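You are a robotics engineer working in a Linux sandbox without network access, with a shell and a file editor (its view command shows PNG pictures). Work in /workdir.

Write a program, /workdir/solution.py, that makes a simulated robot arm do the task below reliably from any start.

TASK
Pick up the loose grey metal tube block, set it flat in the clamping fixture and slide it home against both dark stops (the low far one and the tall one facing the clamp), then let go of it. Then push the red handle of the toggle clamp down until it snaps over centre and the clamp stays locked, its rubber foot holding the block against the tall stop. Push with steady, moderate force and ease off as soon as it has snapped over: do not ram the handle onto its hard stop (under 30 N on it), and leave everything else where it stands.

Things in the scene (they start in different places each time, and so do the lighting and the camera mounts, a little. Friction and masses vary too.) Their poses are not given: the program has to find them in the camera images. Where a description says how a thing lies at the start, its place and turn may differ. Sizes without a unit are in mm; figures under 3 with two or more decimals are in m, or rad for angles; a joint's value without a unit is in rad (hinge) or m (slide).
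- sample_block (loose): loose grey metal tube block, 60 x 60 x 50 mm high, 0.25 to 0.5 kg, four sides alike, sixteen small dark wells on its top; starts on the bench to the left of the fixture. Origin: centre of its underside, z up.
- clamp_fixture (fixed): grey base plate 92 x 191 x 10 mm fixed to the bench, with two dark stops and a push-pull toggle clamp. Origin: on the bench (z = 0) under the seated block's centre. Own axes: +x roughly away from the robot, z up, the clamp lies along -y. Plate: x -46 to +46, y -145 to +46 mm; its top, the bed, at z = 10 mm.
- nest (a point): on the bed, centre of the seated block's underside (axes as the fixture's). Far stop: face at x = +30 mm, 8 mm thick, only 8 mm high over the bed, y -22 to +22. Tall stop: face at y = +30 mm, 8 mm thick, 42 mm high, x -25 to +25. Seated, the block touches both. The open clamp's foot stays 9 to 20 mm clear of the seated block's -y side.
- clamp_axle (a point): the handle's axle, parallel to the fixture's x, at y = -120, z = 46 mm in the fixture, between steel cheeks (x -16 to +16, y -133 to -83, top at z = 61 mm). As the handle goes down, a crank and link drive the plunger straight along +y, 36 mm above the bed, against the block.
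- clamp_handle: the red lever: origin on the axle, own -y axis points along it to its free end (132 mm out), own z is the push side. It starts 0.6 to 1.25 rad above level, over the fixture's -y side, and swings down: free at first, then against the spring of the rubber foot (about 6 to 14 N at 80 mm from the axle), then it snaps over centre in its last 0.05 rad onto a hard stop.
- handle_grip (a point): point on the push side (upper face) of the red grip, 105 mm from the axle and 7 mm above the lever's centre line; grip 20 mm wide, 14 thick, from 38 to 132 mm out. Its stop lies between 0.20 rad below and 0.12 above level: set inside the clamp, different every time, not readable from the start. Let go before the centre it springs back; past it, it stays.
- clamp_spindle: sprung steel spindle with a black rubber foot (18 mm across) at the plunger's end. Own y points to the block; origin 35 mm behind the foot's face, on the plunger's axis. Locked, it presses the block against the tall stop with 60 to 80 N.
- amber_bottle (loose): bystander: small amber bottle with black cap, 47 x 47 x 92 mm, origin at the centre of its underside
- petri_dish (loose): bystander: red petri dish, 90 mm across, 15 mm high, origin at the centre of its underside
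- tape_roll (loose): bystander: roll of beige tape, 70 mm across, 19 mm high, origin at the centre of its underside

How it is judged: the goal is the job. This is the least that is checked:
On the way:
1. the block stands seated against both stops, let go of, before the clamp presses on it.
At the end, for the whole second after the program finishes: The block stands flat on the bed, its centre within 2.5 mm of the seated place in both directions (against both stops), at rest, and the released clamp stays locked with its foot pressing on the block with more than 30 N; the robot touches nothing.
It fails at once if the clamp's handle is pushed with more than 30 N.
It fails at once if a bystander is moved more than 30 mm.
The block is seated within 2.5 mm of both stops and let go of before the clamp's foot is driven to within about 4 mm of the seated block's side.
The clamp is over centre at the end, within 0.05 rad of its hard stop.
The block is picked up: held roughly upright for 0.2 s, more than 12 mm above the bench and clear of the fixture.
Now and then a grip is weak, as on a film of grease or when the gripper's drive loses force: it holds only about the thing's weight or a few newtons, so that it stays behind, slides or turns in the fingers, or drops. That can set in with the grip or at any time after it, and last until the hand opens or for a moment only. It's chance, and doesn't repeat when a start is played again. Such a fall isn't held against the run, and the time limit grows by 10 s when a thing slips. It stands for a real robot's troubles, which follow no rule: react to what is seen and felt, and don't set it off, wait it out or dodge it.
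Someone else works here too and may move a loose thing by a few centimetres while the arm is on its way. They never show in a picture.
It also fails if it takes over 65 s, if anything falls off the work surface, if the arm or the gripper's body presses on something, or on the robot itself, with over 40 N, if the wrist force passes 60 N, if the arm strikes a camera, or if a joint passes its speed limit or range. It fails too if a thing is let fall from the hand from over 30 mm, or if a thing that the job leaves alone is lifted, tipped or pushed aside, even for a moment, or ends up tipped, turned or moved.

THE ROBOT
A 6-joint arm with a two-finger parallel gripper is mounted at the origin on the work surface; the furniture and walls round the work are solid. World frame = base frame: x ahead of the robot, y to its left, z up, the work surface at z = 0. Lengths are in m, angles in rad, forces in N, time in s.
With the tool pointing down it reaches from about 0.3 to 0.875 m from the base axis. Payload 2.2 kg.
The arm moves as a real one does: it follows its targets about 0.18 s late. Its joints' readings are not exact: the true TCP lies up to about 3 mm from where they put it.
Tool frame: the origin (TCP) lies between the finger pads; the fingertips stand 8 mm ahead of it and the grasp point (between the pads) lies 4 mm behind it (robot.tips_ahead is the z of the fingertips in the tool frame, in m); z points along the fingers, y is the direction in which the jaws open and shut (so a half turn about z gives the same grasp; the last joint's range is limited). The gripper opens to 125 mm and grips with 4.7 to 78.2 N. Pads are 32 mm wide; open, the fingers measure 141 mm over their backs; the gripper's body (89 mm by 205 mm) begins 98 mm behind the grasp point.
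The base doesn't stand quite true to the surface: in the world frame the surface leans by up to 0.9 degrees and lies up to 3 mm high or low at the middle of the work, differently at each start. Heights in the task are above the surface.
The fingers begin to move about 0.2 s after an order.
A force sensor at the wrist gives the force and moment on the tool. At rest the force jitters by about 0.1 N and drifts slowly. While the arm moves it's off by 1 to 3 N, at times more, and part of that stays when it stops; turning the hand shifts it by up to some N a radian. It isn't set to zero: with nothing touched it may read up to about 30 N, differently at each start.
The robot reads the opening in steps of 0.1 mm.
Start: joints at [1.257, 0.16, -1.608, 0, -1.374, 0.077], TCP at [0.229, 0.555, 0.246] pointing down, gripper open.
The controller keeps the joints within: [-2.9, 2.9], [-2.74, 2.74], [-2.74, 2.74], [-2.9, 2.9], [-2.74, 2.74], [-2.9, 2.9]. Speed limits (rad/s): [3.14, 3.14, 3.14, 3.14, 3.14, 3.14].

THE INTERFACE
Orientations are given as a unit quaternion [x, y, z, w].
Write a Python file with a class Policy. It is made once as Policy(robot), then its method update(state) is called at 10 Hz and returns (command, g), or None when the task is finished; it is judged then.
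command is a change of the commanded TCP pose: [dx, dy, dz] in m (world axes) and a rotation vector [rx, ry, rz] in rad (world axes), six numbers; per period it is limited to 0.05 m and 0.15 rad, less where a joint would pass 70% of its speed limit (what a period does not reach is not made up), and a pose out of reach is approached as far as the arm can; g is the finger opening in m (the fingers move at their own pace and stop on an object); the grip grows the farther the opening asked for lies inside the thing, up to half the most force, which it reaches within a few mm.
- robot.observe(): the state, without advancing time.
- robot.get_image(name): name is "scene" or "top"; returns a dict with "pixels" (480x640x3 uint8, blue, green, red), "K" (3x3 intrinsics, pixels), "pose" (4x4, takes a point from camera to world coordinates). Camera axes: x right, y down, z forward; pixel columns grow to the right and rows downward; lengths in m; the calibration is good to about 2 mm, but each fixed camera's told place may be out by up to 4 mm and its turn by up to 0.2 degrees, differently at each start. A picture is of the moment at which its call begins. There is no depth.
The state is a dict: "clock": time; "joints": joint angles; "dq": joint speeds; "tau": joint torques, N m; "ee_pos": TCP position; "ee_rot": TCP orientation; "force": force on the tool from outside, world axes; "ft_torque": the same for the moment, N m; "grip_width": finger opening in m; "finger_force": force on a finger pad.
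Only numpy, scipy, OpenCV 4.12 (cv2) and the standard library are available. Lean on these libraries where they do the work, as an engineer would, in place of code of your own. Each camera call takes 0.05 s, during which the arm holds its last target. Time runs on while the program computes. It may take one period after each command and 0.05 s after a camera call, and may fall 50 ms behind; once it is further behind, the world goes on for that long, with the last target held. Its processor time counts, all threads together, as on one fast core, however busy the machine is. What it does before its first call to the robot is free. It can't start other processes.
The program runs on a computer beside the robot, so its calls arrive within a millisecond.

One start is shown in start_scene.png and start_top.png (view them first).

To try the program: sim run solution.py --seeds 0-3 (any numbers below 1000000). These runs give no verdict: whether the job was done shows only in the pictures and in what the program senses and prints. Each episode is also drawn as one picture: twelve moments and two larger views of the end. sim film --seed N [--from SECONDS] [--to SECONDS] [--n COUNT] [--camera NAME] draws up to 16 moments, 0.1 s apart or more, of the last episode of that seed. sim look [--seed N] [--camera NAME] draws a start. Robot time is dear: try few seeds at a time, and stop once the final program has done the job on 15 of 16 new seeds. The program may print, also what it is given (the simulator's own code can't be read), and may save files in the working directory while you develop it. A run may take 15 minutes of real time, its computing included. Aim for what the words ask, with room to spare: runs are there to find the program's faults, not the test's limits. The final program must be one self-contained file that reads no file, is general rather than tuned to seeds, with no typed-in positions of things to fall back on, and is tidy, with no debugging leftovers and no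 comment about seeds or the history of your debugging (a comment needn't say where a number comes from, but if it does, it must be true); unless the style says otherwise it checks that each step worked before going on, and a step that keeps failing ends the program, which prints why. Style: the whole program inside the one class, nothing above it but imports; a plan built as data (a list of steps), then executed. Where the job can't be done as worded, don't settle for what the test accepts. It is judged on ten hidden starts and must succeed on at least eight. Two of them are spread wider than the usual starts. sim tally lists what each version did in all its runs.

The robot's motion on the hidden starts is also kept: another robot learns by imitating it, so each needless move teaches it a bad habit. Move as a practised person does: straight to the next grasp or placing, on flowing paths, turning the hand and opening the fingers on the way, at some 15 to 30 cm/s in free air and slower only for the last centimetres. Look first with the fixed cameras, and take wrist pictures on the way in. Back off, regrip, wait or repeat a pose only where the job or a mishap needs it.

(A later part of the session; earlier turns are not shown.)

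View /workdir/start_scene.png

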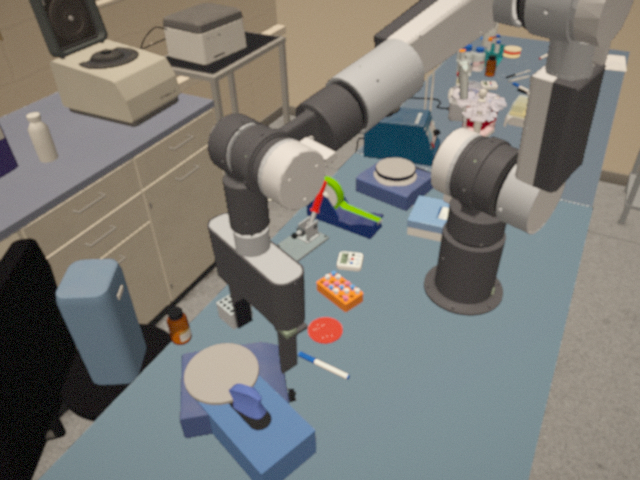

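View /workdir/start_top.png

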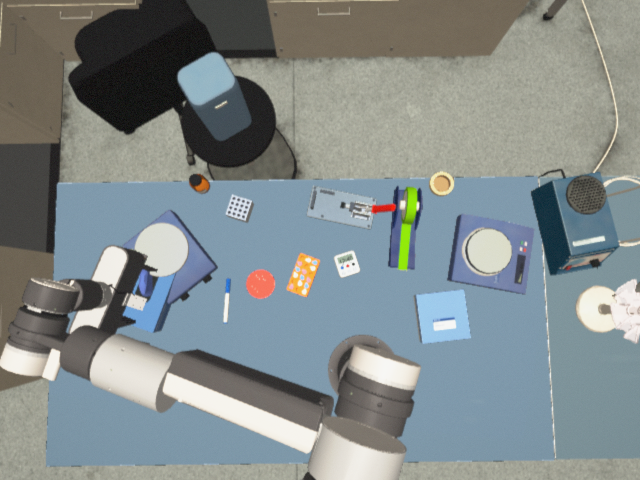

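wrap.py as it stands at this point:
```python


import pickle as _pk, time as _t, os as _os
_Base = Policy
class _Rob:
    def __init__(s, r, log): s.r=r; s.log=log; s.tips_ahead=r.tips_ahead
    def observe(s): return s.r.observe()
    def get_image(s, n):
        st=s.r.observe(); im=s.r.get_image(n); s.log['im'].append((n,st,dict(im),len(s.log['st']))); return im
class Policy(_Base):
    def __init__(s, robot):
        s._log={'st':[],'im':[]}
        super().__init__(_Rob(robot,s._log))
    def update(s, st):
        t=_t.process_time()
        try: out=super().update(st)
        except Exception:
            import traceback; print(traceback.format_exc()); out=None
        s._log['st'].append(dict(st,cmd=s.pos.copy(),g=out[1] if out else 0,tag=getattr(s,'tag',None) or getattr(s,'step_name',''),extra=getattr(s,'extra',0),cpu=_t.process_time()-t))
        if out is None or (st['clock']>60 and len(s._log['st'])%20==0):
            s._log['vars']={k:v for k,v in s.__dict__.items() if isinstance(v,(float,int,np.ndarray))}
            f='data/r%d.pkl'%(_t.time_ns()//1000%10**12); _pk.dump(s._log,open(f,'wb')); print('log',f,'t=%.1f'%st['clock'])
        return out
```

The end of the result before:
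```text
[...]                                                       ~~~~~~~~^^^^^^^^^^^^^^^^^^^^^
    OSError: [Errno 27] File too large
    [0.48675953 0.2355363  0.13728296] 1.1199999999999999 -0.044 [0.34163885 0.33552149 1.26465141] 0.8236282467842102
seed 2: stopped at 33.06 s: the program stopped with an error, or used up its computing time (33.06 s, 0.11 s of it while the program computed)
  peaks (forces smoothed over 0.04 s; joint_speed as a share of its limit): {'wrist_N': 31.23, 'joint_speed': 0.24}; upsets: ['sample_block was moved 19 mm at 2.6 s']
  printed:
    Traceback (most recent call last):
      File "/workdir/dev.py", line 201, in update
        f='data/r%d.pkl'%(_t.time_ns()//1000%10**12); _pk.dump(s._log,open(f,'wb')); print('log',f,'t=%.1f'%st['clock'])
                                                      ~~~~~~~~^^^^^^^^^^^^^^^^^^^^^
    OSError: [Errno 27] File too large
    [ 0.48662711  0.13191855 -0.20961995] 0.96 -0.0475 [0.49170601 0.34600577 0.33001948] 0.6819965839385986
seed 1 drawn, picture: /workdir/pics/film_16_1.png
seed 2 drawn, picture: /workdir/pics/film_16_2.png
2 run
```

```bash
cd /workdir; ls -la data | tail -4; rm data/r*.pkl
```

View /workdir/pics/film_16_1.png

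View /workdir/pics/film_16_2.png

```text
-rw-r--r-- 1 agent agent  5532314 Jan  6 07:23 s1799220206487052253_983.pkl
-rw-r--r-- 1 agent agent  5532314 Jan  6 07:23 s1799220207189143869_986.pkl
-rw-r--r-- 1 agent agent  5532314 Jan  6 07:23 s1799220207256356605_989.pkl
-rw-r--r-- 1 agent agent  5532314 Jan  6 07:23 s1799220207923403974_992.pkl
```

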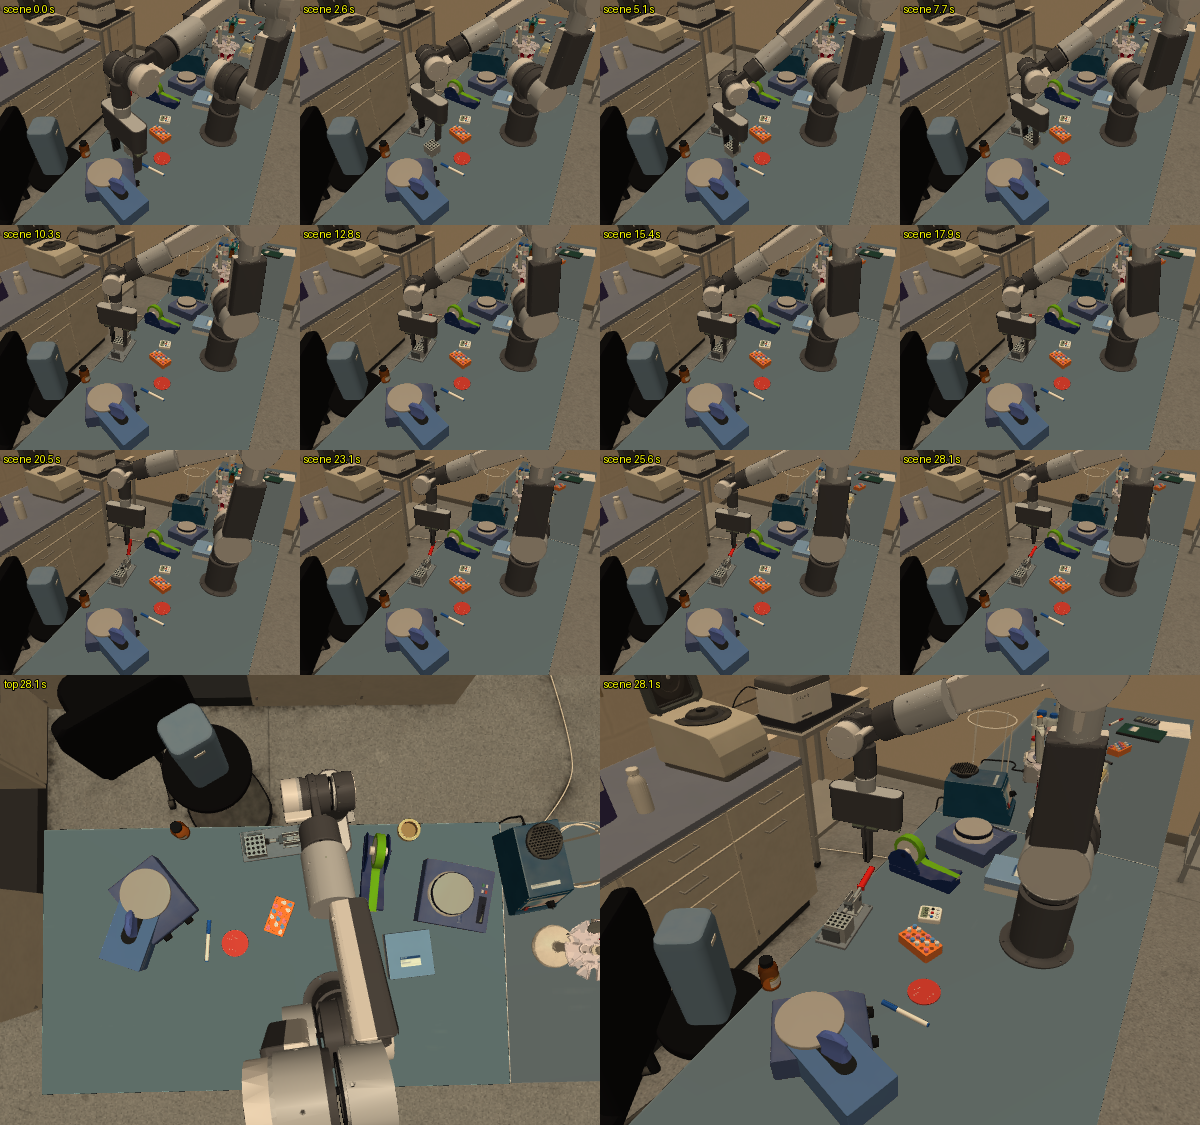

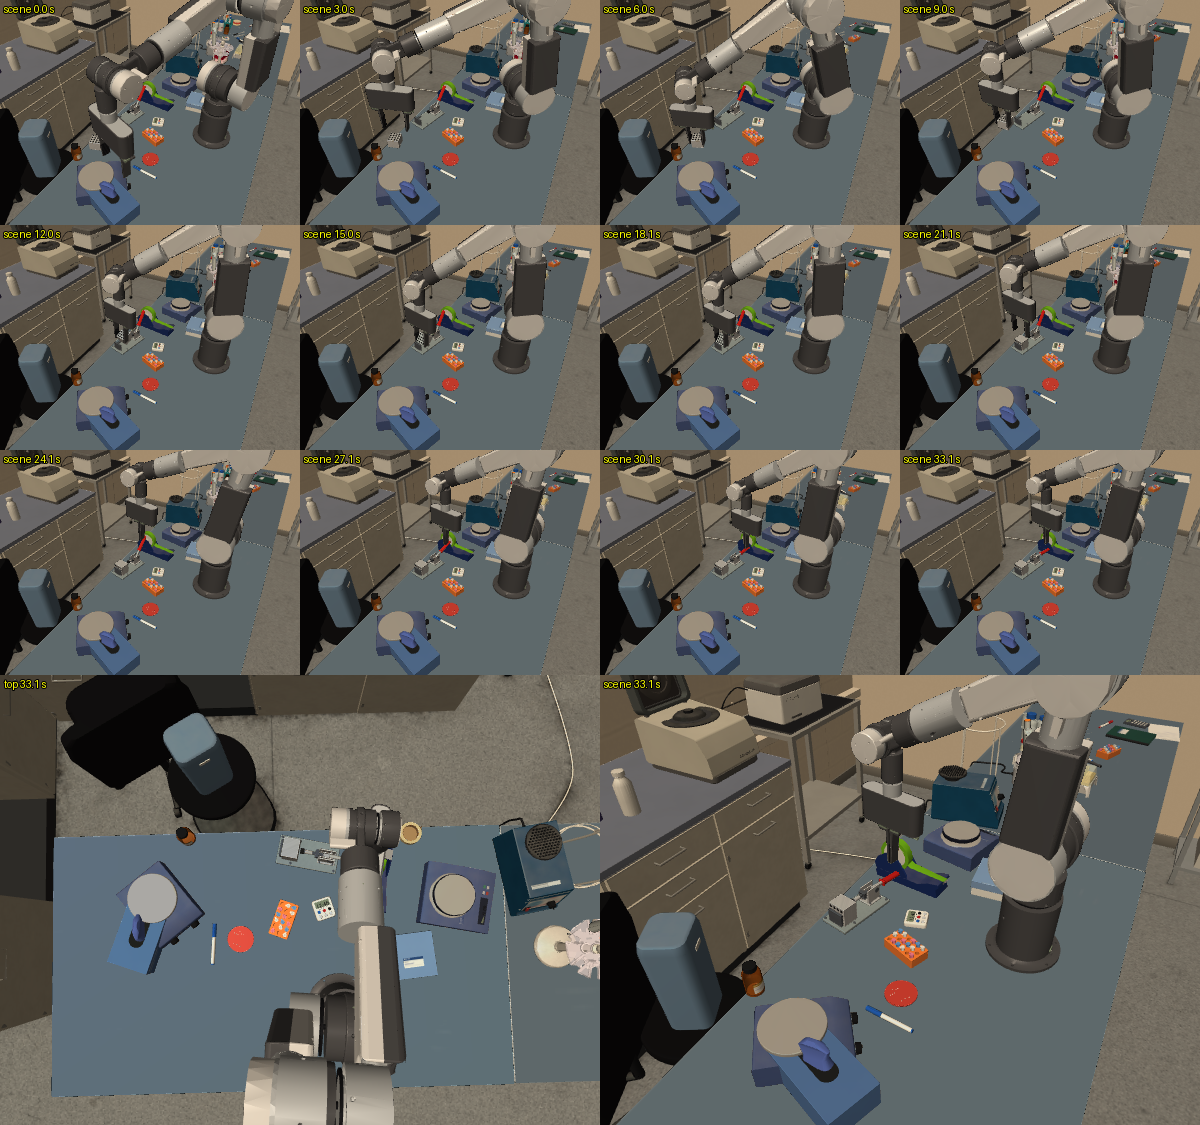

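```bash
cd /workdir; python3 - <<'E'
s=open('wrap.py').read()
s=s.replace("s.log['im'].append((n,st,dict(im),len(s.log['st'])))","s.log['im'].append((n,st,dict(im,pixels=im['pixels'][100:400,120:480].copy()),len(s.log['st'])))")
s=s.replace("_pk.dump(s._log,open(f,'wb'));","ims=s._log['im']; _pk.dump(dict(s._log,im=[]),open(f,'wb')); [_pk.dump(ims[i:i+20],open(f+'.%03d'%i,'wb')) for i in range(0,len(ims),20)];")
open('wrap.py','w').write(s)
E
cat > lg.py <<'E'
import pickle,glob,numpy as np,cv2
np.set_printoptions(precision=4,suppress=True,linewidth=200)
def load(f):
    d=pickle.load(open(f,'rb'))
    for p in sorted(glob.glob(f+'.*')):
        for n,st,im,k in pickle.load(open(p,'rb')):
            px=np.zeros((480,640,3),'u1');px[100:400,120:480]=im['pixels'];im['pixels']=px
            d['im'].append((n,st,im,k))
    return d
def dump(d,t0=0,t1=99):
    for s in d['st']:
        if t0<=s['clock']<=t1: print('%5.2f %-6s'%(s['clock'],s['tag'][:6]),(s['ee_pos']*1000).round(1),((s['cmd']-s['ee_pos'])*1000).round(1),(s['force']-d['st'][0]['force']).round(1),(s['ft_torque']-d['st'][0]['ft_torque']).round(2),'w%.1f g%.0f ff%.1f'%(s['grip_width']*1000,s['g']*1000,s['finger_force']),np.round(s['extra'],2),'%.0f'%(s['cpu']*1000))
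if __name__=='__main__':
    import sys; dump(pickle.load(open(sys.argv[1],'rb')),*map(float,sys.argv[2:]))
E
cat proto.py wrap.py > dev.py; sim run dev.py --seeds 1-2; df -h . | tail -1; python3 lg.py $(ls data/r*.pkl | head -1)
```

```text
seed 1: ran (29.45 s)
  peaks (forces smoothed over 0.04 s; joint_speed as a share of its limit): {'wrist_N': 13.23, 'joint_speed': 0.27}
  printed:
    [0.48675953 0.2355363  0.13728296] 1.1199999999999999 -0.044 [0.34163885 0.33552149 1.26465141] 0.8236282467842102
    log data/r220672512122.pkl t=28.1
seed 2: ran (34.38 s, 0.13 s of it while the program computed)
  peaks (forces smoothed over 0.04 s; joint_speed as a share of its limit): {'wrist_N': 31.19, 'joint_speed': 0.24}; upsets: ['sample_block was moved 19 mm at 2.6 s']
  printed:
    [ 0.48662711  0.13191855 -0.20961995] 0.96 -0.0475 [0.49170601 0.34600577 0.33001948] 0.6819965839385986
    log data/r220716842895.pkl t=33.0
seed 1 drawn, picture: /workdir/pics/film_18_1.png
seed 2 drawn, picture: /workdir/pics/film_18_2.png
2 run
/dev/vda        252G  2.1G   80G   3% /
 0.00 reach  [226.  550.3 240.8] [ 2.7 -5.  -1.9] [0. 0. 0.] [0. 0. 0.] w125.1 g105 ff0.0 0 107
 0.15 reach  [226.  550.3 240.9] [  8.1 -15.   -5.7] [ 0.   0.2 -0.1] [ 0.02 -0.02 -0.  ] w125.1 g105 ff0.0 0 10
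 0.35 reach  [229.5 548.8 243.1] [ 12.7 -28.6 -13.6] [-0.2  0.7  0.6] [ 0.03 -0.   -0.  ] w110.3 g105 ff0.0 0 8
 0.55 reach  [235.6 540.1 240.6] [ 17.4 -39.9 -18.6] [-0.3  1.1  0.6] [ 0.03  0.04 -0.02] w105.1 g105 ff0.0 0 10
 0.75 reach  [243.7 525.8 235.5] [ 20.5 -46.5 -21.4] [-0.6  1.1 -0.7] [ 0.04  0.07 -0.  ] w105.0 g105 ff0.0 0 7
 0.95 reach  [254.2 506.4 228.3] [ 21.3 -48.  -22.1] [-0.8  0.7 -0.2] [ 0.03  0.08 -0.01] w105.0 g105 ff0.0 0 8
 1.15 reach  [265.3 485.8 220.6] [ 21.4 -48.3 -22.2] [-1.4  0.3 -0.9] [-0.    0.07  0.  ] w105.0 g105 ff0.0 0 10
 1.35 reach  [276.5 465.  212.7] [ 21.5 -48.4 -22.2] [-1.   0.5 -0. ] [ 0.01  0.12 -0.  ] w105.0 g105 ff0.0 0 10
 1.55 reach  [287.7 444.1 204.8] [ 21.5 -48.4 -22.2] [-1.   0.9 -0.2] [0.01 0.1  0.  ] w105.0 g105 ff0.0 0 11
 1.75 reach  [298.9 423.4 197. ] [ 21.6 -48.6 -22.2] [-1.2  0.8 -0.6] [-0.    0.1  -0.01] w105.0 g105 ff0.0 0 11
 1.95 reach  [310.  402.7 189.2] [ 21.3 -48.  -24.4] [-0.3  1.  -0.6] [0.01 0.11 0.  ] w105.0 g105 ff0.0 0 10
 2.15 reach  [321.2 381.9 181.3] [ 17.8 -41.6 -35. ] [-0.9  1.2 -0.5] [-0.02  0.12  0.01] w105.0 g105 ff0.0 0 10
 2.35 reach  [332.  361.7 171.3] [  9.6 -26.1 -49.2] [-1.  -0.1  0.4] [-0.09  0.13  0.  ] w105.0 g105 ff0.0 0 9
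 2.55 reach  [339.7 346.1 153.8] [  1.9 -10.5 -56.5] [-1.  -1.3 -0.6] [-0.23  0.13  0.  ] w105.0 g105 ff0.0 0 9
 2.75 reach  [342.2 339.5 129.5] [ -0.6  -3.9 -53.2] [-1.3 -2.2 -0.1] [-0.28  0.16  0.  ] w105.0 g105 ff0.0 0 11
 2.95 reach  [342.6 338.7 105. ] [ -1.   -3.2 -45.9] [-1.8 -1.9 -0.7] [-0.23  0.13  0.02] w105.0 g105 ff0.0 0 10
 3.15 reach  [342.9 338.8  83.7] [ -1.3  -3.3 -38. ] [-0.8 -1.3 -0.5] [-0.22  0.13 -0.  ] w105.0 g105 ff0.0 0 10
 3.35 reach  [343.3 339.   66.4] [ -1.7  -3.4 -29.7] [-1.3 -1.6 -0.9] [-0.18  0.1   0.01] w105.0 g105 ff0.0 0 11
 3.55 reach  [343.5 339.2  52.9] [ -1.9  -3.7 -18.9] [-0.5 -0.5 -1. ] [-0.15  0.08 -0.01] w105.0 g105 ff0.0 0 9
 3.75 reach  [343.8 339.5  43.5] [-2.1 -3.9 -9.5] [ 0.5 -0.2 -0.7] [-0.1   0.04  0.01] w105.0 g105 ff0.0 0 12
 3.95 reach  [344.2 340.1  40.3] [-2.6 -4.5 -6.3] [ 0.   0.  -0.4] [-0.07 -0.01  0.01] w105.0 g105 ff0.0 0 0
 4.05 close  [344.3 340.2  40. ] [-2.6 -4.6 -6. ] [0.3 0.3 0.1] [-0.04  0.   -0.01] w105.0 g58 ff0.0 0 8
 4.25 close  [344.3 340.2  39.9] [-2.6 -4.6 -5.9] [ 0.3  0.1 -0. ] [-0.04  0.    0.02] w105.0 g58 ff0.0 0 0
 4.35 close  [344.2 340.1  39.8] [-2.6 -4.6 -5.8] [0.2 0.3 0.1] [-0.05 -0.01  0.01] w105.0 g58 ff0.0 0 0
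 4.45 close  [344.2 340.1  39.7] [-2.6 -4.5 -5.7] [0.2 0.2 0. ] [-0.03  0.    0.01] w88.0 g58 ff0.0 0 0
 4.55 close  [344.7 340.2  39.8] [-3.  -4.6 -5.8] [ 3.   0.3 -0.1] [-0.22 -0.54  0.06] w64.3 g58 ff1.1 0 0
 4.65 close  [344.6 340.2  39.8] [-2.9 -4.7 -5.8] [0.2 0.3 2.1] [ 0.04  0.01 -0.  ] w59.9 g58 ff39.0 0 0
 4.75 close  [344.6 340.2  39.8] [-2.9 -4.7 -5.8] [0.3 0.5 1.4] [ 0.01 -0.    0.  ] w59.9 g58 ff39.0 0 0
 4.85 close  [344.6 340.2  39.8] [-2.9 -4.7 -5.8] [0.3 0.5 1.4] [0.02 0.   0.01] w59.9 g58 ff39.0 0 0
 4.95 close  [344.6 340.2  39.8] [-2.9 -4.7 -5.8] [0.3 0.4 1.4] [0.01 0.01 0.03] w59.9 g58 ff39.0 0 0
 5.05 close  [344.6 340.2  39.8] [-2.9 -4.7 -5.8] [0.2 0.4 1.4] [0.02 0.01 0.01] w59.9 g58 ff39.0 0 0
 5.15 close  [344.6 340.2  39.8] [-2.9 -4.7 -5.8] [0.1 0.3 2.3] [0.02 0.05 0.02] w59.9 g58 ff39.0 0 0
 5.25 close  [344.6 340.2  39.8] [-2.9 -4.7 -5.8] [-0.   0.3  2.3] [ 0.01  0.04 -0.  ] w59.9 g58 ff39.0 0 0
 5.35 close  [344.6 340.2  39.8] [-2.9 -4.7 -5.8] [0.  0.3 2.5] [0.   0.06 0.  ] w59.9 g59 ff39.0 0 0
 5.45 close  [344.6 340.2  39.8] [-2.9 -4.7 -5.8] [-0.   0.3  2.6] [ 0.02  0.06 -0.01] w59.9 g59 ff39.0 0 0
 5.55 close  [344.6 340.2  39.8] [-2.9 -4.7 -5.8] [-0.   0.3  2.7] [ 0.02  0.07 -0.  ] w59.9 g59 ff39.0 0 0
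 5.65 close  [344.6 340.2  39.8] [-2.9 -4.7 -5.8] [-0.1  0.3  2.7] [-0.02  0.06  0.01] w59.9 g59 ff38.9 0 0
 5.75 close  [344.6 340.2  39.8] [-2.9 -4.7 -5.8] [0.  0.3 2.7] [-0.01  0.05  0.02] w59.9 g59 ff38.9 0 0
 5.85 close  [344.6 340.2  39.8] [-2.9 -4.7 -5.8] [-0.   0.3  2.8] [-0.    0.07  0.01] w59.9 g56 ff38.9 0 0
 5.95 close  [344.6 340.2  39.8] [-2.9 -4.7 -5.8] [-0.1  0.3  2.7] [-0.    0.08  0.01] w59.9 g56 ff38.9 0 1
 6.05 close  [344.6 340.2  39.8] [-2.9 -4.7 -5.8] [-0.   0.4  2.8] [0.01 0.06 0.02] w59.9 g56 ff38.9 0 0
 6.15 close  [344.6 340.2  39.8] [-2.9 -4.7 -5.8] [-0.1  0.3  2.8] [-0.01  0.09  0.  ] w59.9 g56 ff39.0 0 0
 6.25 close  [344.6 340.2  39.8] [-2.9 -4.7 -5.8] [-0.   0.3  2.8] [-0.01  0.07  0.01] w59.9 g56 ff39.0 0 0
 6.35 close  [344.6 340.2  39.8] [-2.9 -4.7 -5.8] [-0.   0.2  2.7] [0.01 0.05 0.  ] w59.9 g58 ff39.0 0 0
 6.45 close  [344.6 340.2  39.8] [-2.9 -4.7 -5.8] [-0.   0.2  2.8] [0.   0.09 0.02] w59.9 g58 ff39.0 0 0
 6.55 close  [344.6 340.2  39.8] [-2.9 -4.7 -5.8] [-0.   0.3  2.8] [-0.    0.07 -0.  ] w59.9 g58 ff39.0 0 0
 6.65 close  [344.6 340.2  39.8] [-2.9 -4.7 -5.8] [-0.1  0.3  2.8] [0.   0.06 0.02] w59.9 g58 ff39.0 0 0
 6.75 close  [344.6 340.2  39.8] [-2.9 -4.7 -5.8] [-0.   0.3  2.8] [ 0.    0.07 -0.  ] w59.9 g58 ff39.0 0 0
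 6.85 carry  [344.6 340.2  39.8] [-2.9 -4.7  0.2] [-0.   0.3  2.8] [-0.    0.06  0.01] w59.9 g58 ff39.0 0 0
 6.95 carry  [344.6 340.2  39.8] [-2.9 -4.7 12.2] [0.4 0.7 1.9] [ 0.1  -0.04  0.01] w59.9 g58 ff39.0 0 9
 7.15 carry  [342.4 338.   42.7] [-0.8 -2.5 27.3] [ 0.9  1.6 -4.7] [ 0.12 -0.14  0.01] w59.9 g58 ff39.0 0 15
 7.35 carry  [344.2 340.2  56. ] [-0.3 -6.5 37.7] [ 0.9  1.5 -4.2] [ 0.23 -0.22 -0.01] w59.9 g58 ff39.0 0 11
 7.55 carry  [345.1 341.3  74.2] [ 11.9 -17.9  37.1] [ 1.6  2.  -4.4] [ 0.31 -0.29  0.  ] w59.9 g58 ff39.0 0 13
 7.75 carry  [347.7 340.   97.1] [ 28.5 -32.   17.9] [ 0.5  2.6 -2.7] [ 0.44 -0.11  0.02] w59.9 g58 ff39.0 0 9
 7.95 carry  [358.8 330.6 115.1] [ 37.  -38.1  -0.1] [ 0.6  3.1 -2.4] [0.3  0.05 0.02] w59.9 g58 ff39.0 0 12
 8.15 carry  [376.4 315.5 121. ] [ 38.9 -38.6  -6. ] [-0.1  1.7 -3.9] [0.2  0.12 0.03] w59.9 g58 ff39.0 0 10
 8.35 carry  [395.6 299.6 121.5] [ 39.3 -38.3  -6.5] [-0.9  2.2 -4.5] [0.15 0.14 0.07] w59.9 g58 ff39.0 0 11
 8.55 carry  [415.1 284.  121.4] [ 36.8 -36.1  -6.4] [-0.7  2.5 -4.4] [0.12 0.14 0.08] w59.9 g58 ff39.0 0 11
 8.75 carry  [434.6 268.4 121.4] [ 31.2 -31.6  -6.4] [ 0.2  1.8 -4.3] [0.08 0.11 0.06] w59.9 g58 ff39.0 0 14
 8.95 carry  [451.9 254.5 120.9] [ 24.4 -26.1  -7.8] [ 0.   1.7 -4.6] [0.05 0.05 0.07] w59.9 g58 ff39.0 0 14
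 9.15 carry  [466.3 243.  120.6] [ 11.5 -15.8 -16.7] [ 0.5  1.4 -3.8] [-0.    0.01  0.08] w59.9 g58 ff39.0 0 9
 9.35 carry  [476.6 233.8 118.7] [  1.3  -6.5 -18.7] [ 0.5  0.5 -3.7] [-0.1  -0.01  0.07] w59.9 g58 ff39.0 0 15
 9.55 carry  [480.1 232.2 111.3] [ -2.3  -4.9 -11.3] [ 0.7  1.1 -4.4] [-0.1   0.01  0.07] w59.9 g58 ff39.0 0 8
 9.75 carry  [480.3 231.9 106.6] [-2.4 -4.7 -6.6] [ 0.6  1.  -4.3] [-0.06  0.02  0.06] w59.9 g58 ff39.0 0 0
 9.85 lower  [480.4 231.9 106.1] [ -2.6  -4.7 -11.1] [ 0.8  1.1 -4.1] [-0.01 -0.05  0.07] w59.9 g58 ff39.0 0 12
10.05 lower  [480.7 231.9 106. ] [ -2.9  -4.7 -16. ] [ 0.8  1.1 -3.5] [-0.05 -0.02  0.08] w59.9 g58 ff39.0 0 0
10.15 lower  [481.2 232.2 103.8] [ -3.4  -4.9 -18.8] [ 1.3  1.2 -3. ] [-0.02 -0.1   0.08] w59.9 g58 ff39.0 0 0
10.25 lower  [480.5 231.7  98.9] [ -2.7  -4.5 -18.9] [ 1.1  1.  -3.8] [-0.05 -0.02  0.07] w59.9 g58 ff39.0 0 0
10.35 lower  [480.1 231.6  93.7] [ -2.3  -4.3 -18.7] [ 1.1  0.8 -4. ] [-0.03 -0.01  0.06] w59.9 g58 ff39.0 0 0
10.45 lower  [480.3 231.6  88.9] [ -2.5  -4.4 -18.9] [ 1.   1.2 -3.4] [-0.01 -0.05  0.07] w59.9 g58 ff39.0 0 1
10.55 lower  [480.4 231.7  84. ] [ -2.6  -4.4 -19. ] [ 1.   0.7 -4.4] [-0.04 -0.03  0.07] w59.9 g58 ff39.0 0 0
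10.65 lower  [480.4 231.7  79. ] [ -2.6  -4.4 -19. ] [ 1.1  1.  -4.4] [-0.04 -0.05  0.06] w59.9 g58 ff39.0 0 0
10.75 lower  [480.4 231.7  74.1] [ -2.6  -4.5 -19.1] [ 1.   1.3 -4.5] [-0.01 -0.03  0.07] w59.9 g58 ff39.0 0 0
10.85 lower  [480.4 231.7  69.1] [ -2.6  -4.5 -17.1] [ 0.6  1.7 -3.8] [-0.02 -0.05  0.07] w59.9 g58 ff39.0 0 0
10.95 z      [480.4 231.7  64.1] [ -2.6  -4.5 -12.9] [ 1.3  1.6 -3.8] [-0.03 -0.06  0.06] w59.9 g58 ff39.0 0 0
11.05 z      [480.1 231.5  60. ] [-2.3 -4.3 -9.6] [ 0.6  1.1 -4.2] [-0.04 -0.04  0.08] w59.9 g58 ff39.0 0 0
11.15 z      [480.1 231.5  57.8] [-2.3 -4.3 -8.2] [ 1.   1.  -4.7] [-0.05 -0.01  0.1 ] w59.9 g58 ff39.0 0 0
11.25 z      [480.6 231.8  56.9] [-2.8 -4.5 -8.1] [ 1.1  1.2 -4. ] [-0.03 -0.04  0.08] w59.9 g58 ff39.0 0 0
11.35 z      [480.7 231.9  56.2] [-2.8 -4.6 -8.2] [ 1.1  1.3 -4.2] [-0.04 -0.04  0.07] w59.9 g58 ff39.0 0 0
11.45 z      [480.5 231.8  55.2] [-2.7 -4.6 -8. ] [ 1.   0.9 -4.3] [-0.04 -0.04  0.06] w59.9 g58 ff39.0 0 0
11.55 z      [480.4 231.8  54.3] [-2.6 -4.5 -7.9] [ 1.  1. -4.] [-0.04 -0.04  0.08] w59.9 g58 ff39.0 0 0
11.65 z      [480.4 231.7  53.5] [-2.6 -4.5 -7.9] [ 1.   0.9 -4.1] [-0.04 -0.04  0.08] w59.9 g58 ff39.0 0 0
11.75 z      [480.4 231.7  52.6] [-2.6 -4.5 -7.8] [ 1.1  1.  -4.2] [-0.03 -0.04  0.07] w59.9 g58 ff39.0 0 0
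11.85 z      [480.4 231.7  51.8] [-2.6 -4.5 -7.8] [ 0.8  1.  -3.9] [-0.04 -0.05  0.08] w59.9 g58 ff39.0 0 0
11.95 z      [480.4 231.7  51. ] [-2.6 -4.5 -7.8] [ 1.1  0.9 -4. ] [-0.05 -0.02  0.08] w59.9 g58 ff39.0 0 0
12.05 z      [480.4 231.7  50.2] [-2.6 -4.5 -7.8] [ 1.1  0.9 -4.2] [-0.03 -0.04  0.09] w59.9 g58 ff39.0 0 0
12.15 z      [480.4 231.7  49.4] [-2.6 -4.5 -7.8] [ 1.   1.1 -4.2] [-0.03 -0.03  0.06] w59.9 g58 ff39.0 0 0
12.25 z      [480.4 231.7  48.6] [-2.6 -4.5 -7.8] [ 1.   1.2 -4.1] [-0.02 -0.02  0.09] w59.9 g58 ff39.0 0 0
12.35 z      [480.7 231.8  48.4] [-2.9 -4.6 -7.6] [0.3 0.5 0.2] [-0.1   0.23  0.09] w59.9 g58 ff39.0 0 0
12.45 z      [480.9 231.9  48.4] [-3.1 -4.7 -7.6] [-0.6  0.1  5.6] [-0.13  0.57  0.11] w59.9 g58 ff39.0 0 0
12.55 z      [481.2 232.   48.3] [-3.4 -4.8 -7.5] [-0.9  0.1  8.5] [-0.13  0.77  0.11] w59.9 g58 ff39.1 0 0
12.65 z      [481.2 232.   48.3] [-3.4 -4.8 -7.5] [-1.1  0.1  9.1] [-0.13  0.81  0.13] w59.9 g58 ff39.1 0 0
12.75 z      [481.2 232.   48.3] [-3.4 -4.8 -7.5] [-1.2 -0.   9. ] [-0.15  0.83  0.1 ] w59.9 g58 ff39.1 0 0
12.85 z      [481.2 232.   48.3] [-3.4 -4.8 -6. ] [-1.1  0.1  9.1] [-0.14  0.84  0.13] w59.9 g58 ff39.1 0 0
12.95 z      [481.2 232.   48.3] [-3.4 -4.8 -6. ] [-1.2  0.1  9.3] [-0.13  0.83  0.12] w59.9 g58 ff39.1 0 0
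13.05 z      [481.2 232.   48.3] [-3.4 -4.8 -6. ] [-1.2 -0.   9.1] [-0.13  0.82  0.12] w59.9 g58 ff39.1 0 0
13.15 z      [481.2 232.   48.3] [-3.4 -4.8 -6. ] [-1.1  0.1  8.3] [-0.15  0.78  0.13] w59.9 g58 ff39.1 0 0
13.25 z      [481.2 232.   48.4] [-3.4 -4.8 -6.1] [-0.9  0.1  7.9] [-0.13  0.75  0.12] w59.9 g58 ff39.1 0 0
13.35 y      [481.2 232.   48.4] [-3.5 -4.  -6.1] [-0.9  0.2  7.7] [-0.15  0.74  0.11] w59.9 g58 ff39.1 0 0
13.45 y      [481.2 232.   48.4] [-3.6 -3.2 -6.1] [-0.9 -0.   7.6] [-0.14  0.76  0.12] w59.9 g58 ff39.1 0 0
13.55 y      [481.2 232.   48.4] [-3.7 -2.4 -6.1] [-0.9  0.1  7.6] [-0.13  0.75  0.11] w59.9 g58 ff39.1 0 0
13.65 y      [481.2 232.   48.4] [-3.8 -1.6 -6.1] [-0.8  0.1  7.6] [-0.14  0.74  0.13] w59.9 g58 ff39.1 0 0
13.75 y      [481.2 232.1  48.4] [-3.9 -0.9 -6.1] [-0.2 -1.5  7.5] [-0.53  0.5   0.15] w59.9 g58 ff39.1 0 0
13.85 y      [481.4 232.8  48.4] [-4.2 -0.9 -6.1] [ 1.4 -0.6  5.9] [-0.41  0.11  0.11] w59.9 g58 ff39.1 0 0
13.95 y      [481.3 233.5  48.4] [-4.3 -0.7 -6.1] [ 1.3 -0.8  6.2] [-0.44  0.08  0.12] w59.9 g58 ff39.1 0 0
14.05 y      [481.2 234.3  48.4] [-4.3 -0.7 -6.1] [ 1.5 -1.   6.4] [-0.44  0.11  0.1 ] w59.9 g58 ff39.1 0 0
14.15 y      [481.2 235.1  48.4] [-4.3 -0.8 -6.1] [ 1.7 -0.9  6.4] [-0.45  0.1   0.12] w59.9 g58 ff39.1 0 1
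14.25 y      [481.1 235.9  48.4] [-4.4 -0.8 -6.1] [ 1.5 -1.   6.6] [-0.46  0.11  0.12] w59.9 g58 ff39.1 0 0
14.35 y      [481.  236.7  48.4] [-4.4 -0.8 -6.1] [ 1.4 -1.   6.3] [-0.46  0.1   0.12] w59.9 g58 ff39.1 0 0
14.45 y      [480.9 237.5  48.4] [-4.4 -0.8 -6.1] [ 1.1 -0.8  6.2] [-0.45  0.09  0.11] w59.9 g58 ff39.1 0 0
14.55 y      [480.8 238.4  48.4] [-4.4 -0.8 -6.1] [ 1.3 -0.9  6.2] [-0.46  0.12  0.1 ] w59.9 g58 ff39.1 0 0
14.65 y      [480.8 239.   48.4] [-4.5 -0.7 -6.1] [ 1.8 -2.   6.7] [-0.73  0.02  0.05] w59.9 g58 ff39.1 0 0
14.75 y      [480.8 239.1  48.4] [-4.5 -0.7 -6.1] [ 2.  -3.7  6.9] [-1.1  -0.03  0.02] w59.9 g58 ff39.0 0 0
14.85 y      [480.7 239.1  48.4] [-4.5 -0.8 -6.1] [ 2.2 -5.   7.5] [-1.47 -0.14 -0.04] w59.9 g58 ff39.0 0 0
14.95 y      [480.7 239.1  48.4] [-4.5 -0.8 -6.1] [ 2.3 -5.7  7.6] [-1.61 -0.18 -0.05] w59.9 g58 ff39.0 0 0
15.05 y      [480.7 239.1  48.4] [-4.5 -0.8 -6.1] [ 2.2 -5.7  7.7] [-1.63 -0.18 -0.07] w59.9 g58 ff39.0 0 0
15.15 y      [480.7 239.1  48.4] [-4.5 -0.8 -6.1] [ 2.3 -5.8  7.6] [-1.64 -0.17 -0.04] w59.9 g58 ff39.0 0 0
15.25 y      [480.7 239.1  48.4] [-4.3 -2.3 -6.1] [ 2.3 -5.7  7.6] [-1.65 -0.18 -0.05] w59.9 g58 ff39.0 0 0
15.35 y      [480.7 239.1  48.4] [-4.3 -2.3 -6.1] [ 2.4 -5.8  7.7] [-1.62 -0.17 -0.04] w59.9 g58 ff39.0 0 0
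15.45 y      [480.7 239.1  48.4] [-4.3 -2.3 -6.1] [ 2.4 -5.9  7.6] [-1.65 -0.18 -0.07] w59.9 g58 ff39.0 0 0
15.55 y      [480.7 239.1  48.4] [-4.3 -2.3 -6.1] [ 2.4 -5.9  7.5] [-1.65 -0.19 -0.12] w59.9 g58 ff39.0 0 0
15.65 y      [480.8 239.1  48.4] [-4.3 -2.3 -6.1] [ 2.5 -5.9  7.5] [-1.64 -0.19 -0.13] w59.9 g58 ff39.0 0 0
15.75 x      [480.8 239.1  48.4] [-3.5 -2.2 -6.1] [ 2.4 -5.9  7.4] [-1.63 -0.19 -0.15] w59.9 g58 ff39.0 0 0
15.85 x      [480.8 239.1  48.4] [-2.7 -2.  -6.1] [ 2.5 -5.9  7.6] [-1.64 -0.19 -0.15] w59.9 g58 ff39.0 0 1
15.95 x      [480.8 239.1  48.4] [-1.9 -1.9 -6.1] [ 2.2 -5.9  7.7] [-1.61 -0.16 -0.14] w59.9 g58 ff39.0 0 0
16.05 x      [480.8 239.1  48.4] [-1.2 -1.8 -6.1] [ 0.8 -5.5  8.6] [-1.48  0.18 -0.12] w59.9 g58 ff39.0 0 0
16.15 x      [480.9 239.1  48.4] [-0.4 -1.7 -6.1] [-1.  -5.4 10.1] [-1.4   0.46 -0.06] w59.9 g58 ff39.0 0 0
16.25 x      [481.1 239.1  48.4] [-0.7 -1.7 -6.1] [-2.4 -5.3 11.1] [-1.36  0.68 -0.01] w59.9 g58 ff39.0 0 0
16.35 x      [481.9 239.2  48.4] [-1.5 -1.8 -6.1] [-2.2 -5.5 11. ] [-1.4   0.64  0.01] w59.9 g58 ff39.0 0 0
16.45 x      [482.3 239.2  48.4] [-1.9 -1.8 -6.1] [-2.1 -5.5 11.1] [-1.4   0.64 -0.  ] w59.9 g58 ff39.0 0 0
16.55 x      [482.4 239.2  48.4] [-2.  -1.8 -6.1] [-2.3 -5.4 11. ] [-1.39  0.64 -0.01] w59.9 g58 ff39.0 0 0
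16.65 x      [482.4 239.2  48.4] [-2.  -1.8 -6.1] [-2.2 -5.5 11.1] [-1.41  0.64 -0.01] w59.9 g58 ff39.0 0 0
16.75 x      [482.4 239.2  48.4] [-3.5 -2.1 -6.1] [-2.3 -5.5 11.2] [-1.4   0.65 -0.02] w59.9 g58 ff39.0 0 0
16.85 x      [482.4 239.2  48.4] [-3.5 -2.1 -6.1] [-2.3 -5.5 11.1] [-1.41  0.64 -0.02] w59.9 g58 ff39.0 0 0
16.95 x      [482.4 239.2  48.4] [-3.5 -2.1 -6.1] [-2.1 -5.5 10.3] [-1.39  0.61 -0.03] w59.9 g58 ff39.0 0 0
17.05 x      [482.4 239.2  48.4] [-3.5 -2.1 -6.1] [-1.1 -5.1  8.2] [-1.3   0.41 -0.04] w59.9 g58 ff39.0 0 0
17.15 x      [482.4 239.2  48.4] [-3.5 -2.1 -6.1] [-0.6 -4.8  7.8] [-1.24  0.33 -0.03] w59.9 g58 ff39.0 0 0
17.25 open   [482.4 239.2  48.4] [-3.5 -2.1 -6.1] [-0.5 -4.7  7.7] [-1.25  0.3  -0.04] w59.9 g85 ff39.0 0 11
17.45 open   [482.4 239.2  48.4] [-3.4 -2.1 -6.1] [-0.6 -4.6  7.8] [-1.24  0.31 -0.04] w59.9 g85 ff39.0 0 0
17.55 open   [482.4 239.2  48.4] [-3.5 -2.1 -6.1] [-0.5 -4.7  7.8] [-1.24  0.3  -0.03] w59.9 g85 ff39.0 0 0
17.65 open   [482.3 241.2  47.6] [-3.3 -4.  -5.3] [ 0.3  0.8 -0.2] [-0.07  0.    0.09] w76.5 g85 ff0.0 0 0
17.75 open   [482.3 241.1  47.5] [-3.4 -3.9 -5.2] [0.8 1.3 0.1] [-0.02 -0.02  0.08] w84.0 g85 ff0.0 0 0
17.85 open   [482.3 241.2  47.6] [-3.3 -4.  -5.3] [1.2 1.  0.1] [-0.07 -0.07  0.06] w84.9 g85 ff0.0 0 0
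17.95 toh    [482.2 241.6  47.8] [-2.9 -4.5  0.5] [ 1.   1.2 -0.1] [-0.06 -0.05  0.08] w85.0 g85 ff0.0 0 1
18.05 toh    [482.2 241.8  47.9] [-2.2 -5.1 12.3] [ 1.1  1.4 -0.2] [-0.05 -0.04  0.09] w85.0 g85 ff0.0 0 11
18.25 toh    [481.1 241.2  52.4] [-0.2 -5.  25.8] [ 1.6  1.3 -0.2] [-0.01 -0.1   0.08] w85.0 g85 ff0.0 0 14
18.45 toh    [483.1 242.4  65.1] [-0.6 -9.5 36.7] [2.1 2.1 0.3] [ 0.02 -0.19  0.09] w85.0 g85 ff0.0 0 9
18.65 toh    [484.5 242.5  82.9] [  0.3 -21.   40.9] [2.6 2.5 0. ] [ 0.08 -0.23  0.08] w85.0 g0 ff0.0 0 10
18.85 toh    [486.7 239.3 106.1] [  0.9 -36.4  34.1] [3.1 3.6 1.3] [ 0.15 -0.24  0.08] w85.0 g0 ff0.0 0 15
19.05 toh    [488.8 228.1 127.8] [  1.7 -46.1  25.7] [2.1 3.3 0.7] [ 0.14 -0.19  0.06] w67.9 g0 ff0.0 0 13
19.25 toh    [490.8 210.  144.3] [  2.5 -49.   22.4] [2.3 2.7 0.8] [ 0.12 -0.12  0.07] w14.2 g0 ff0.0 0 8
19.45 toh    [493.7 189.3 158.1] [  2.1 -46.7  19.8] [1.7 2.4 0.7] [ 0.08 -0.12  0.07] w0.4 g0 ff0.0 0 9
19.65 toh    [496.4 168.3 171.2] [  1.8 -42.8   9.3] [1.1 2.3 0.7] [ 0.06 -0.11  0.08] w0.4 g0 ff0.0 0 16
19.85 toh    [499.  149.8 182.5] [  1.  -37.1  -6.8] [1.2 2.1 0.5] [ 0.04 -0.07  0.08] w0.4 g0 ff0.0 0 9
20.05 toh    [501.9 132.8 186.6] [ -0.7 -28.7 -15.2] [0.6 1.9 0.5] [-0.   -0.04  0.08] w0.4 g0 ff0.0 0 10
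20.25 toh    [501.6 118.7 181.9] [  0.1 -18.  -12.1] [ 0.5  1.5 -0.4] [-0.06  0.03  0.07] w0.4 g0 ff0.0 0 9
20.45 toh    [503.3 109.8 178. ] [-1.6 -9.1 -8.2] [ 1.1  1.3 -0.9] [-0.05 -0.02  0.07] w0.4 g0 ff0.0 0 7
20.65 toh    [504.  105.8 175.9] [-2.4 -5.1 -6.1] [ 0.9  0.9 -0.2] [-0.07 -0.05  0.06] w0.4 g0 ff0.0 0 0
20.75 toh    [504.2 105.4 175.7] [-2.6 -4.7 -5.9] [1.  1.  0.2] [-0.07 -0.07  0.07] w0.4 g0 ff0.0 0 0
20.85 toh    [504.3 105.4 175.6] [-2.6 -4.7 -5.8] [0.9 1.  0.2] [-0.05 -0.06  0.08] w0.4 g0 ff0.0 0 0
20.95 push   [504.3 105.3 175.6] [-2.  -9.2 -9.1] [0.9 0.9 0.1] [-0.06 -0.04  0.09] w0.4 g0 ff0.0 0 0
21.05 push   [504.3 105.3 175.5] [ -1.4 -13.6 -10.5] [0.8 1.4 0.4] [-0.01 -0.03  0.07] w0.4 g0 ff0.0 1.2 0
21.15 push   [504.9 103.3 174.2] [ -1.4 -16.  -10.9] [ 1.2  1.5 -0.2] [-0.04 -0.07  0.07] w0.4 g0 ff0.0 1.16 0
21.25 push   [504.8  99.1 171.7] [ -0.7 -16.1 -10.3] [ 0.7  1.1 -0.5] [-0.05 -0.04  0.08] w0.4 g0 ff0.0 1.12 0
21.35 push   [505.6  94.7 169.9] [ -0.9 -15.9 -10.6] [ 0.8  1.3 -0. ] [-0.08 -0.05  0.08] w0.4 g0 ff0.0 1.08 0
21.45 push   [506.3  90.4 168.3] [ -1.  -15.7 -11.2] [1.1 0.9 0.3] [-0.07 -0.05  0.07] w0.4 g0 ff0.0 1.04 0
21.55 push   [506.9  86.1 166.3] [ -1.1 -15.5 -11.7] [0.7 1.5 0.2] [-0.05 -0.05  0.09] w0.4 g0 ff0.0 1.0 0
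21.65 push   [507.5  82.  164.2] [ -1.1 -15.2 -12.1] [1.2 1.4 0.2] [-0.06 -0.04  0.08] w0.4 g0 ff0.0 0.96 0
21.75 push   [508.   78.  161.9] [ -1.1 -15.1 -12.5] [0.8 2.  0.5] [ 0.11 -0.01  0.08] w0.4 g0 ff0.2 0.92 0
21.85 push   [508.7  73.9 159.7] [ -1.3 -14.8 -13.1] [1.  1.1 1.4] [-0.03  0.    0.1 ] w0.4 g0 ff0.3 0.88 0
21.95 push   [509.2  70.1 157. ] [ -1.3 -14.5 -13.5] [1.  1.4 0.7] [-0.02 -0.03  0.06] w0.4 g0 ff0.3 0.84 0
22.05 push   [509.7  66.2 154.2] [ -1.4 -14.2 -13.8] [1.3 1.  0.9] [-0.06 -0.03  0.08] w0.4 g0 ff0.3 0.8 0
22.15 push   [510.2  62.5 151.3] [ -1.4 -13.8 -14.2] [1.1 1.4 0.6] [-0.06 -0.03  0.07] w0.4 g0 ff0.3 0.76 0
22.25 push   [510.7  58.9 148.2] [ -1.4 -13.4 -14.6] [1.6 1.3 1. ] [-0.04 -0.04  0.09] w0.4 g0 ff0.3 0.72 0
22.35 push   [511.2  55.4 145. ] [ -1.5 -13.  -14.9] [0.7 0.9 1.3] [-0.06 -0.03  0.06] w0.4 g0 ff0.3 0.68 0
22.45 push   [511.6  52.2 141.6] [ -1.5 -12.7 -15.2] [1.2 1.1 1. ] [-0.07 -0.05  0.06] w0.4 g0 ff0.3 0.64 0
22.55 push   [512.1  49.  138.2] [ -1.5 -12.4 -15.5] [1.  1.1 0.8] [-0.06 -0.03  0.08] w0.4 g0 ff0.3 0.6 0
22.65 push   [512.5  46.  134.6] [ -1.6 -12.  -15.9] [0.7 0.7 1.4] [-0.1  -0.02  0.07] w0.4 g0 ff0.3 0.56 0
22.75 push   [512.9  43.1 130.8] [ -1.6 -11.6 -16.1] [1.3 0.8 0.9] [-0.11 -0.03  0.07] w0.4 g0 ff0.3 0.52 0
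22.85 push   [513.2  40.3 127. ] [ -1.9  -9.4 -13.3] [1.3 1.2 1. ] [-0.1  -0.04  0.08] w0.4 g0 ff0.3 0.48 0
22.95 push   [513.6  37.7 123.2] [ -2.2  -7.4 -10.6] [1.4 1.1 1.9] [-0.15 -0.05  0.08] w0.4 g0 ff0.4 0.47 0
23.05 push   [513.8  36.  120.8] [-2.4 -6.2 -9.1] [0.8 0.9 2.5] [-0.19 -0.02  0.08] w0.4 g0 ff1.1 0.46 0
23.15 push   [514.   35.2 119.6] [-2.5 -6.  -9. ] [0.3 0.7 3.5] [-0.2   0.08  0.08] w0.4 g0 ff1.3 0.45 0
23.25 push   [514.2  34.5 118.6] [-2.5 -5.9 -9. ] [0.2 0.4 4.2] [-0.3   0.17  0.06] w0.4 g0 ff1.6 0.44 0
23.35 push   [514.3  33.8 117.5] [-2.6 -5.7 -9. ] [-0.2 -0.   5. ] [-0.39  0.17  0.07] w0.4 g0 ff1.8 0.43 0
23.45 push   [514.4  33.2 116.4] [-2.6 -5.6 -9. ] [ 0.  -0.2  5.7] [-0.52  0.18  0.07] w0.4 g0 ff2.0 0.42 0
23.55 push   [514.5  32.6 115.4] [-2.6 -5.5 -9. ] [ 0.  -0.5  6.1] [-0.59  0.2   0.05] w0.4 g0 ff2.2 0.41 0
23.65 push   [514.6  32.  114.5] [-2.7 -5.4 -9.1] [-0.4 -0.6  6.3] [-0.62  0.23  0.07] w0.4 g0 ff2.3 0.4 0
23.75 push   [514.7  31.4 113.5] [-2.7 -5.3 -9.2] [-0.2 -0.9  6.7] [-0.67  0.22  0.07] w0.4 g0 ff2.4 0.39 0
23.85 push   [514.8  30.8 112.5] [-2.7 -5.2 -9.3] [-0.1 -1.2  7.1] [-0.73  0.26  0.05] w0.4 g0 ff2.6 0.38 0
23.95 push   [514.9  30.2 111.5] [-2.7 -5.1 -9.4] [-0.2 -0.9  7.3] [-0.79  0.28  0.06] w0.4 g0 ff2.7 0.37 0
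24.05 push   [514.9  29.6 110.5] [-2.8 -5.  -9.4] [-0.3 -1.2  7.5] [-0.84  0.3   0.06] w0.4 g0 ff2.8 0.36 0
24.15 push   [515.   29.1 109.4] [-2.8 -4.9 -9.5] [-0.5 -1.6  7.9] [-0.88  0.3   0.05] w0.4 g0 ff2.8 0.35 0
24.25 push   [515.1  28.5 108.4] [-2.8 -4.8 -9.5] [-0.3 -1.9  8.2] [-0.94  0.32  0.05] w0.4 g0 ff2.9 0.34 0
24.35 push   [515.2  28.  107.4] [-2.8 -4.7 -9.6] [-0.4 -2.5  8.2] [-1.01  0.31  0.06] w0.4 g0 ff3.0 0.33 0
24.45 push   [515.3  27.5 106.3] [-2.8 -4.7 -9.6] [-0.4 -2.   8.2] [-1.    0.31  0.06] w0.4 g0 ff3.0 0.32 0
24.55 push   [515.3  27.  105.2] [-2.8 -4.6 -9.6] [-0.3 -2.3  7.9] [-1.06  0.31  0.05] w0.4 g0 ff3.0 0.31 0
24.65 push   [515.4  26.6 104.1] [-2.9 -4.6 -9.6] [-0.3 -2.   7.9] [-1.05  0.31  0.06] w0.4 g0 ff3.0 0.3 0
24.75 push   [515.5  26.1 103. ] [-2.9 -4.5 -9.6] [-0.1 -2.2  7.7] [-1.12  0.31  0.05] w0.4 g0 ff3.0 0.29 0
24.85 push   [515.5  25.7 101.9] [-2.9 -4.5 -9.6] [-0.2 -2.5  8.1] [-1.11  0.28  0.05] w0.4 g0 ff3.0 0.28 0
24.95 push   [515.6  25.3 100.7] [-2.9 -4.5 -9.6] [-0.1 -1.7  7.4] [-0.99  0.27  0.04] w0.4 g0 ff2.9 0.27 0
25.05 push   [515.7  24.9  99.6] [-2.9 -4.4 -9.6] [-0.2 -2.5  7.6] [-1.12  0.26  0.05] w0.4 g0 ff2.9 0.26 0
25.15 push   [515.7  24.5  98.4] [-2.9 -4.3 -9.6] [ 0.1 -2.4  7.6] [-1.13  0.26  0.06] w0.4 g0 ff2.8 0.25 0
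25.25 push   [515.8  24.1  97.3] [-2.9 -4.3 -9.5] [ 0.  -2.3  7.3] [-1.09  0.23  0.06] w0.4 g0 ff2.7 0.24 0
25.35 push   [515.8  23.7  96.1] [-2.9 -4.3 -9.5] [-0.  -2.5  6.9] [-1.08  0.21  0.05] w0.4 g0 ff2.6 0.23 0
25.45 push   [515.9  23.4  94.9] [-2.9 -4.2 -9.5] [ 0.1 -2.7  6.7] [-1.09  0.22  0.06] w0.4 g0 ff2.6 0.22 0
25.55 push   [515.9  23.2  93.7] [-3.  -4.4 -9.4] [ 0.3 -2.   5.8] [-0.95  0.16  0.06] w0.4 g0 ff2.4 0.21 0
25.65 push   [516.   22.8  92.5] [-3.  -4.3 -9.4] [ 0.3 -2.3  6. ] [-1.05  0.14  0.07] w0.4 g0 ff2.3 0.2 0
25.75 push   [516.   22.6  91.3] [-3.  -4.3 -9.3] [ 0.5 -1.7  5.4] [-0.9   0.12  0.05] w0.4 g0 ff2.2 0.19 0
25.85 push   [516.1  22.3  90.1] [-3.  -4.3 -9.2] [ 0.8 -1.6  5.3] [-0.92  0.09  0.06] w0.4 g0 ff2.0 0.18 0
25.95 push   [516.1  22.1  88.9] [-3.  -4.4 -9.2] [ 0.7 -1.2  5. ] [-0.81  0.06  0.07] w0.4 g0 ff1.9 0.17 0
26.05 push   [516.1  22.1  87.5] [-2.9 -4.7 -9. ] [ 1.3 -1.5  4.5] [-0.76 -0.02  0.05] w0.4 g0 ff1.7 0.16 0
26.15 push   [516.1  22.2  86.3] [-2.9 -5.  -8.9] [ 1.1 -1.3  3.6] [-0.71 -0.08  0.07] w0.4 g0 ff1.6 0.15 0
26.25 push   [516.   22.1  85. ] [-2.8 -5.1 -8.8] [ 1.7 -1.   3.2] [-0.63 -0.14  0.09] w0.4 g0 ff1.4 0.14 0
26.35 push   [516.   22.   83.8] [-2.7 -5.3 -8.7] [ 1.7 -0.8  2.9] [-0.56 -0.18  0.07] w0.4 g0 ff1.2 0.13 0
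26.45 push   [515.9  21.9  82.6] [-2.6 -5.3 -8.6] [ 1.5 -0.3  2.4] [-0.47 -0.21  0.07] w0.4 g0 ff1.0 0.12 0
26.55 push   [515.9  21.8  81.3] [-2.5 -5.4 -8.6] [ 1.6 -0.2  1.8] [-0.37 -0.24  0.08] w0.4 g0 ff0.8 0.11 0
26.65 push   [515.8  21.6  80.1] [-2.4 -5.4 -8.5] [1.7 0.3 1.7] [-0.26 -0.23  0.09] w0.4 g0 ff0.6 0.1 0
26.75 push   [515.6  21.5  78.9] [-2.3 -5.2 -7.3] [1.5 0.7 1. ] [-0.16 -0.19  0.08] w0.4 g0 ff0.4 0.09 0
26.85 push   [515.4  21.3  77.7] [-2.1 -5.1 -6.1] [1.2 1.  0.7] [-0.07 -0.15  0.07] w0.4 g0 ff0.2 0.09 0
26.95 push   [515.1  21.1  76.9] [-1.7 -4.9 -5.3] [1.1 1.2 0.2] [-0.05 -0.07  0.08] w0.4 g0 ff0.0 0.09 0
27.05 push   [515.2  21.1  76.9] [-1.9 -4.9 -5.3] [1.  1.2 0.3] [-0.05 -0.05  0.08] w0.4 g0 ff0.0 0.09 0
27.15 up     [515.3  21.1  76.9] [-2.  -4.9  0.7] [1.  1.  0.2] [-0.06 -0.04  0.08] w0.4 g0 ff0.0 0.09 10
27.35 up     [515.4  20.9  76.9] [-2.1 -4.7 12.7] [1.  1.1 0.2] [-0.05 -0.05  0.08] w0.4 g0 ff0.0 0.09 0
27.45 up     [514.2  20.6  78.1] [-0.9 -4.4 26.4] [ 1.   1.3 -1.7] [-0.05 -0.05  0.07] w0.4 g0 ff0.0 0.09 1
27.55 up     [513.6  20.5  86.2] [-0.2 -4.3 29.3] [ 1.3  0.4 -1.1] [-0.07 -0.03  0.07] w0.4 g0 ff0.0 0.09 0
27.65 up     [515.6  20.6 100.1] [-2.3 -4.4 21.4] [ 1.4  0.5 -0.3] [-0.07 -0.04  0.07] w0.4 g0 ff0.0 0.09 0
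27.75 up     [517.1  20.8 113.7] [-3.7 -4.5  7.9] [0.6 1.3 0.9] [-0.06 -0.07  0.08] w0.4 g0 ff0.0 0.09 0
27.85 up     [517.1  20.8 122.7] [-3.8 -4.6 -1.1] [0.8 1.2 0.9] [-0.05 -0.03  0.07] w0.4 g0 ff0.0 0.09 0
27.95 up     [516.7  20.8 126.2] [-3.4 -4.6 -4.7] [1.1 0.9 0.4] [-0.06 -0.07  0.08] w0.4 g0 ff0.0 0.09 0
28.05 up     [515.6  20.6 126.3] [-2.2 -4.4 -4.8] [ 1.1  1.2 -0.1] [-0.08 -0.04  0.07] w0.4 g0 ff0.0 0.09 10
```

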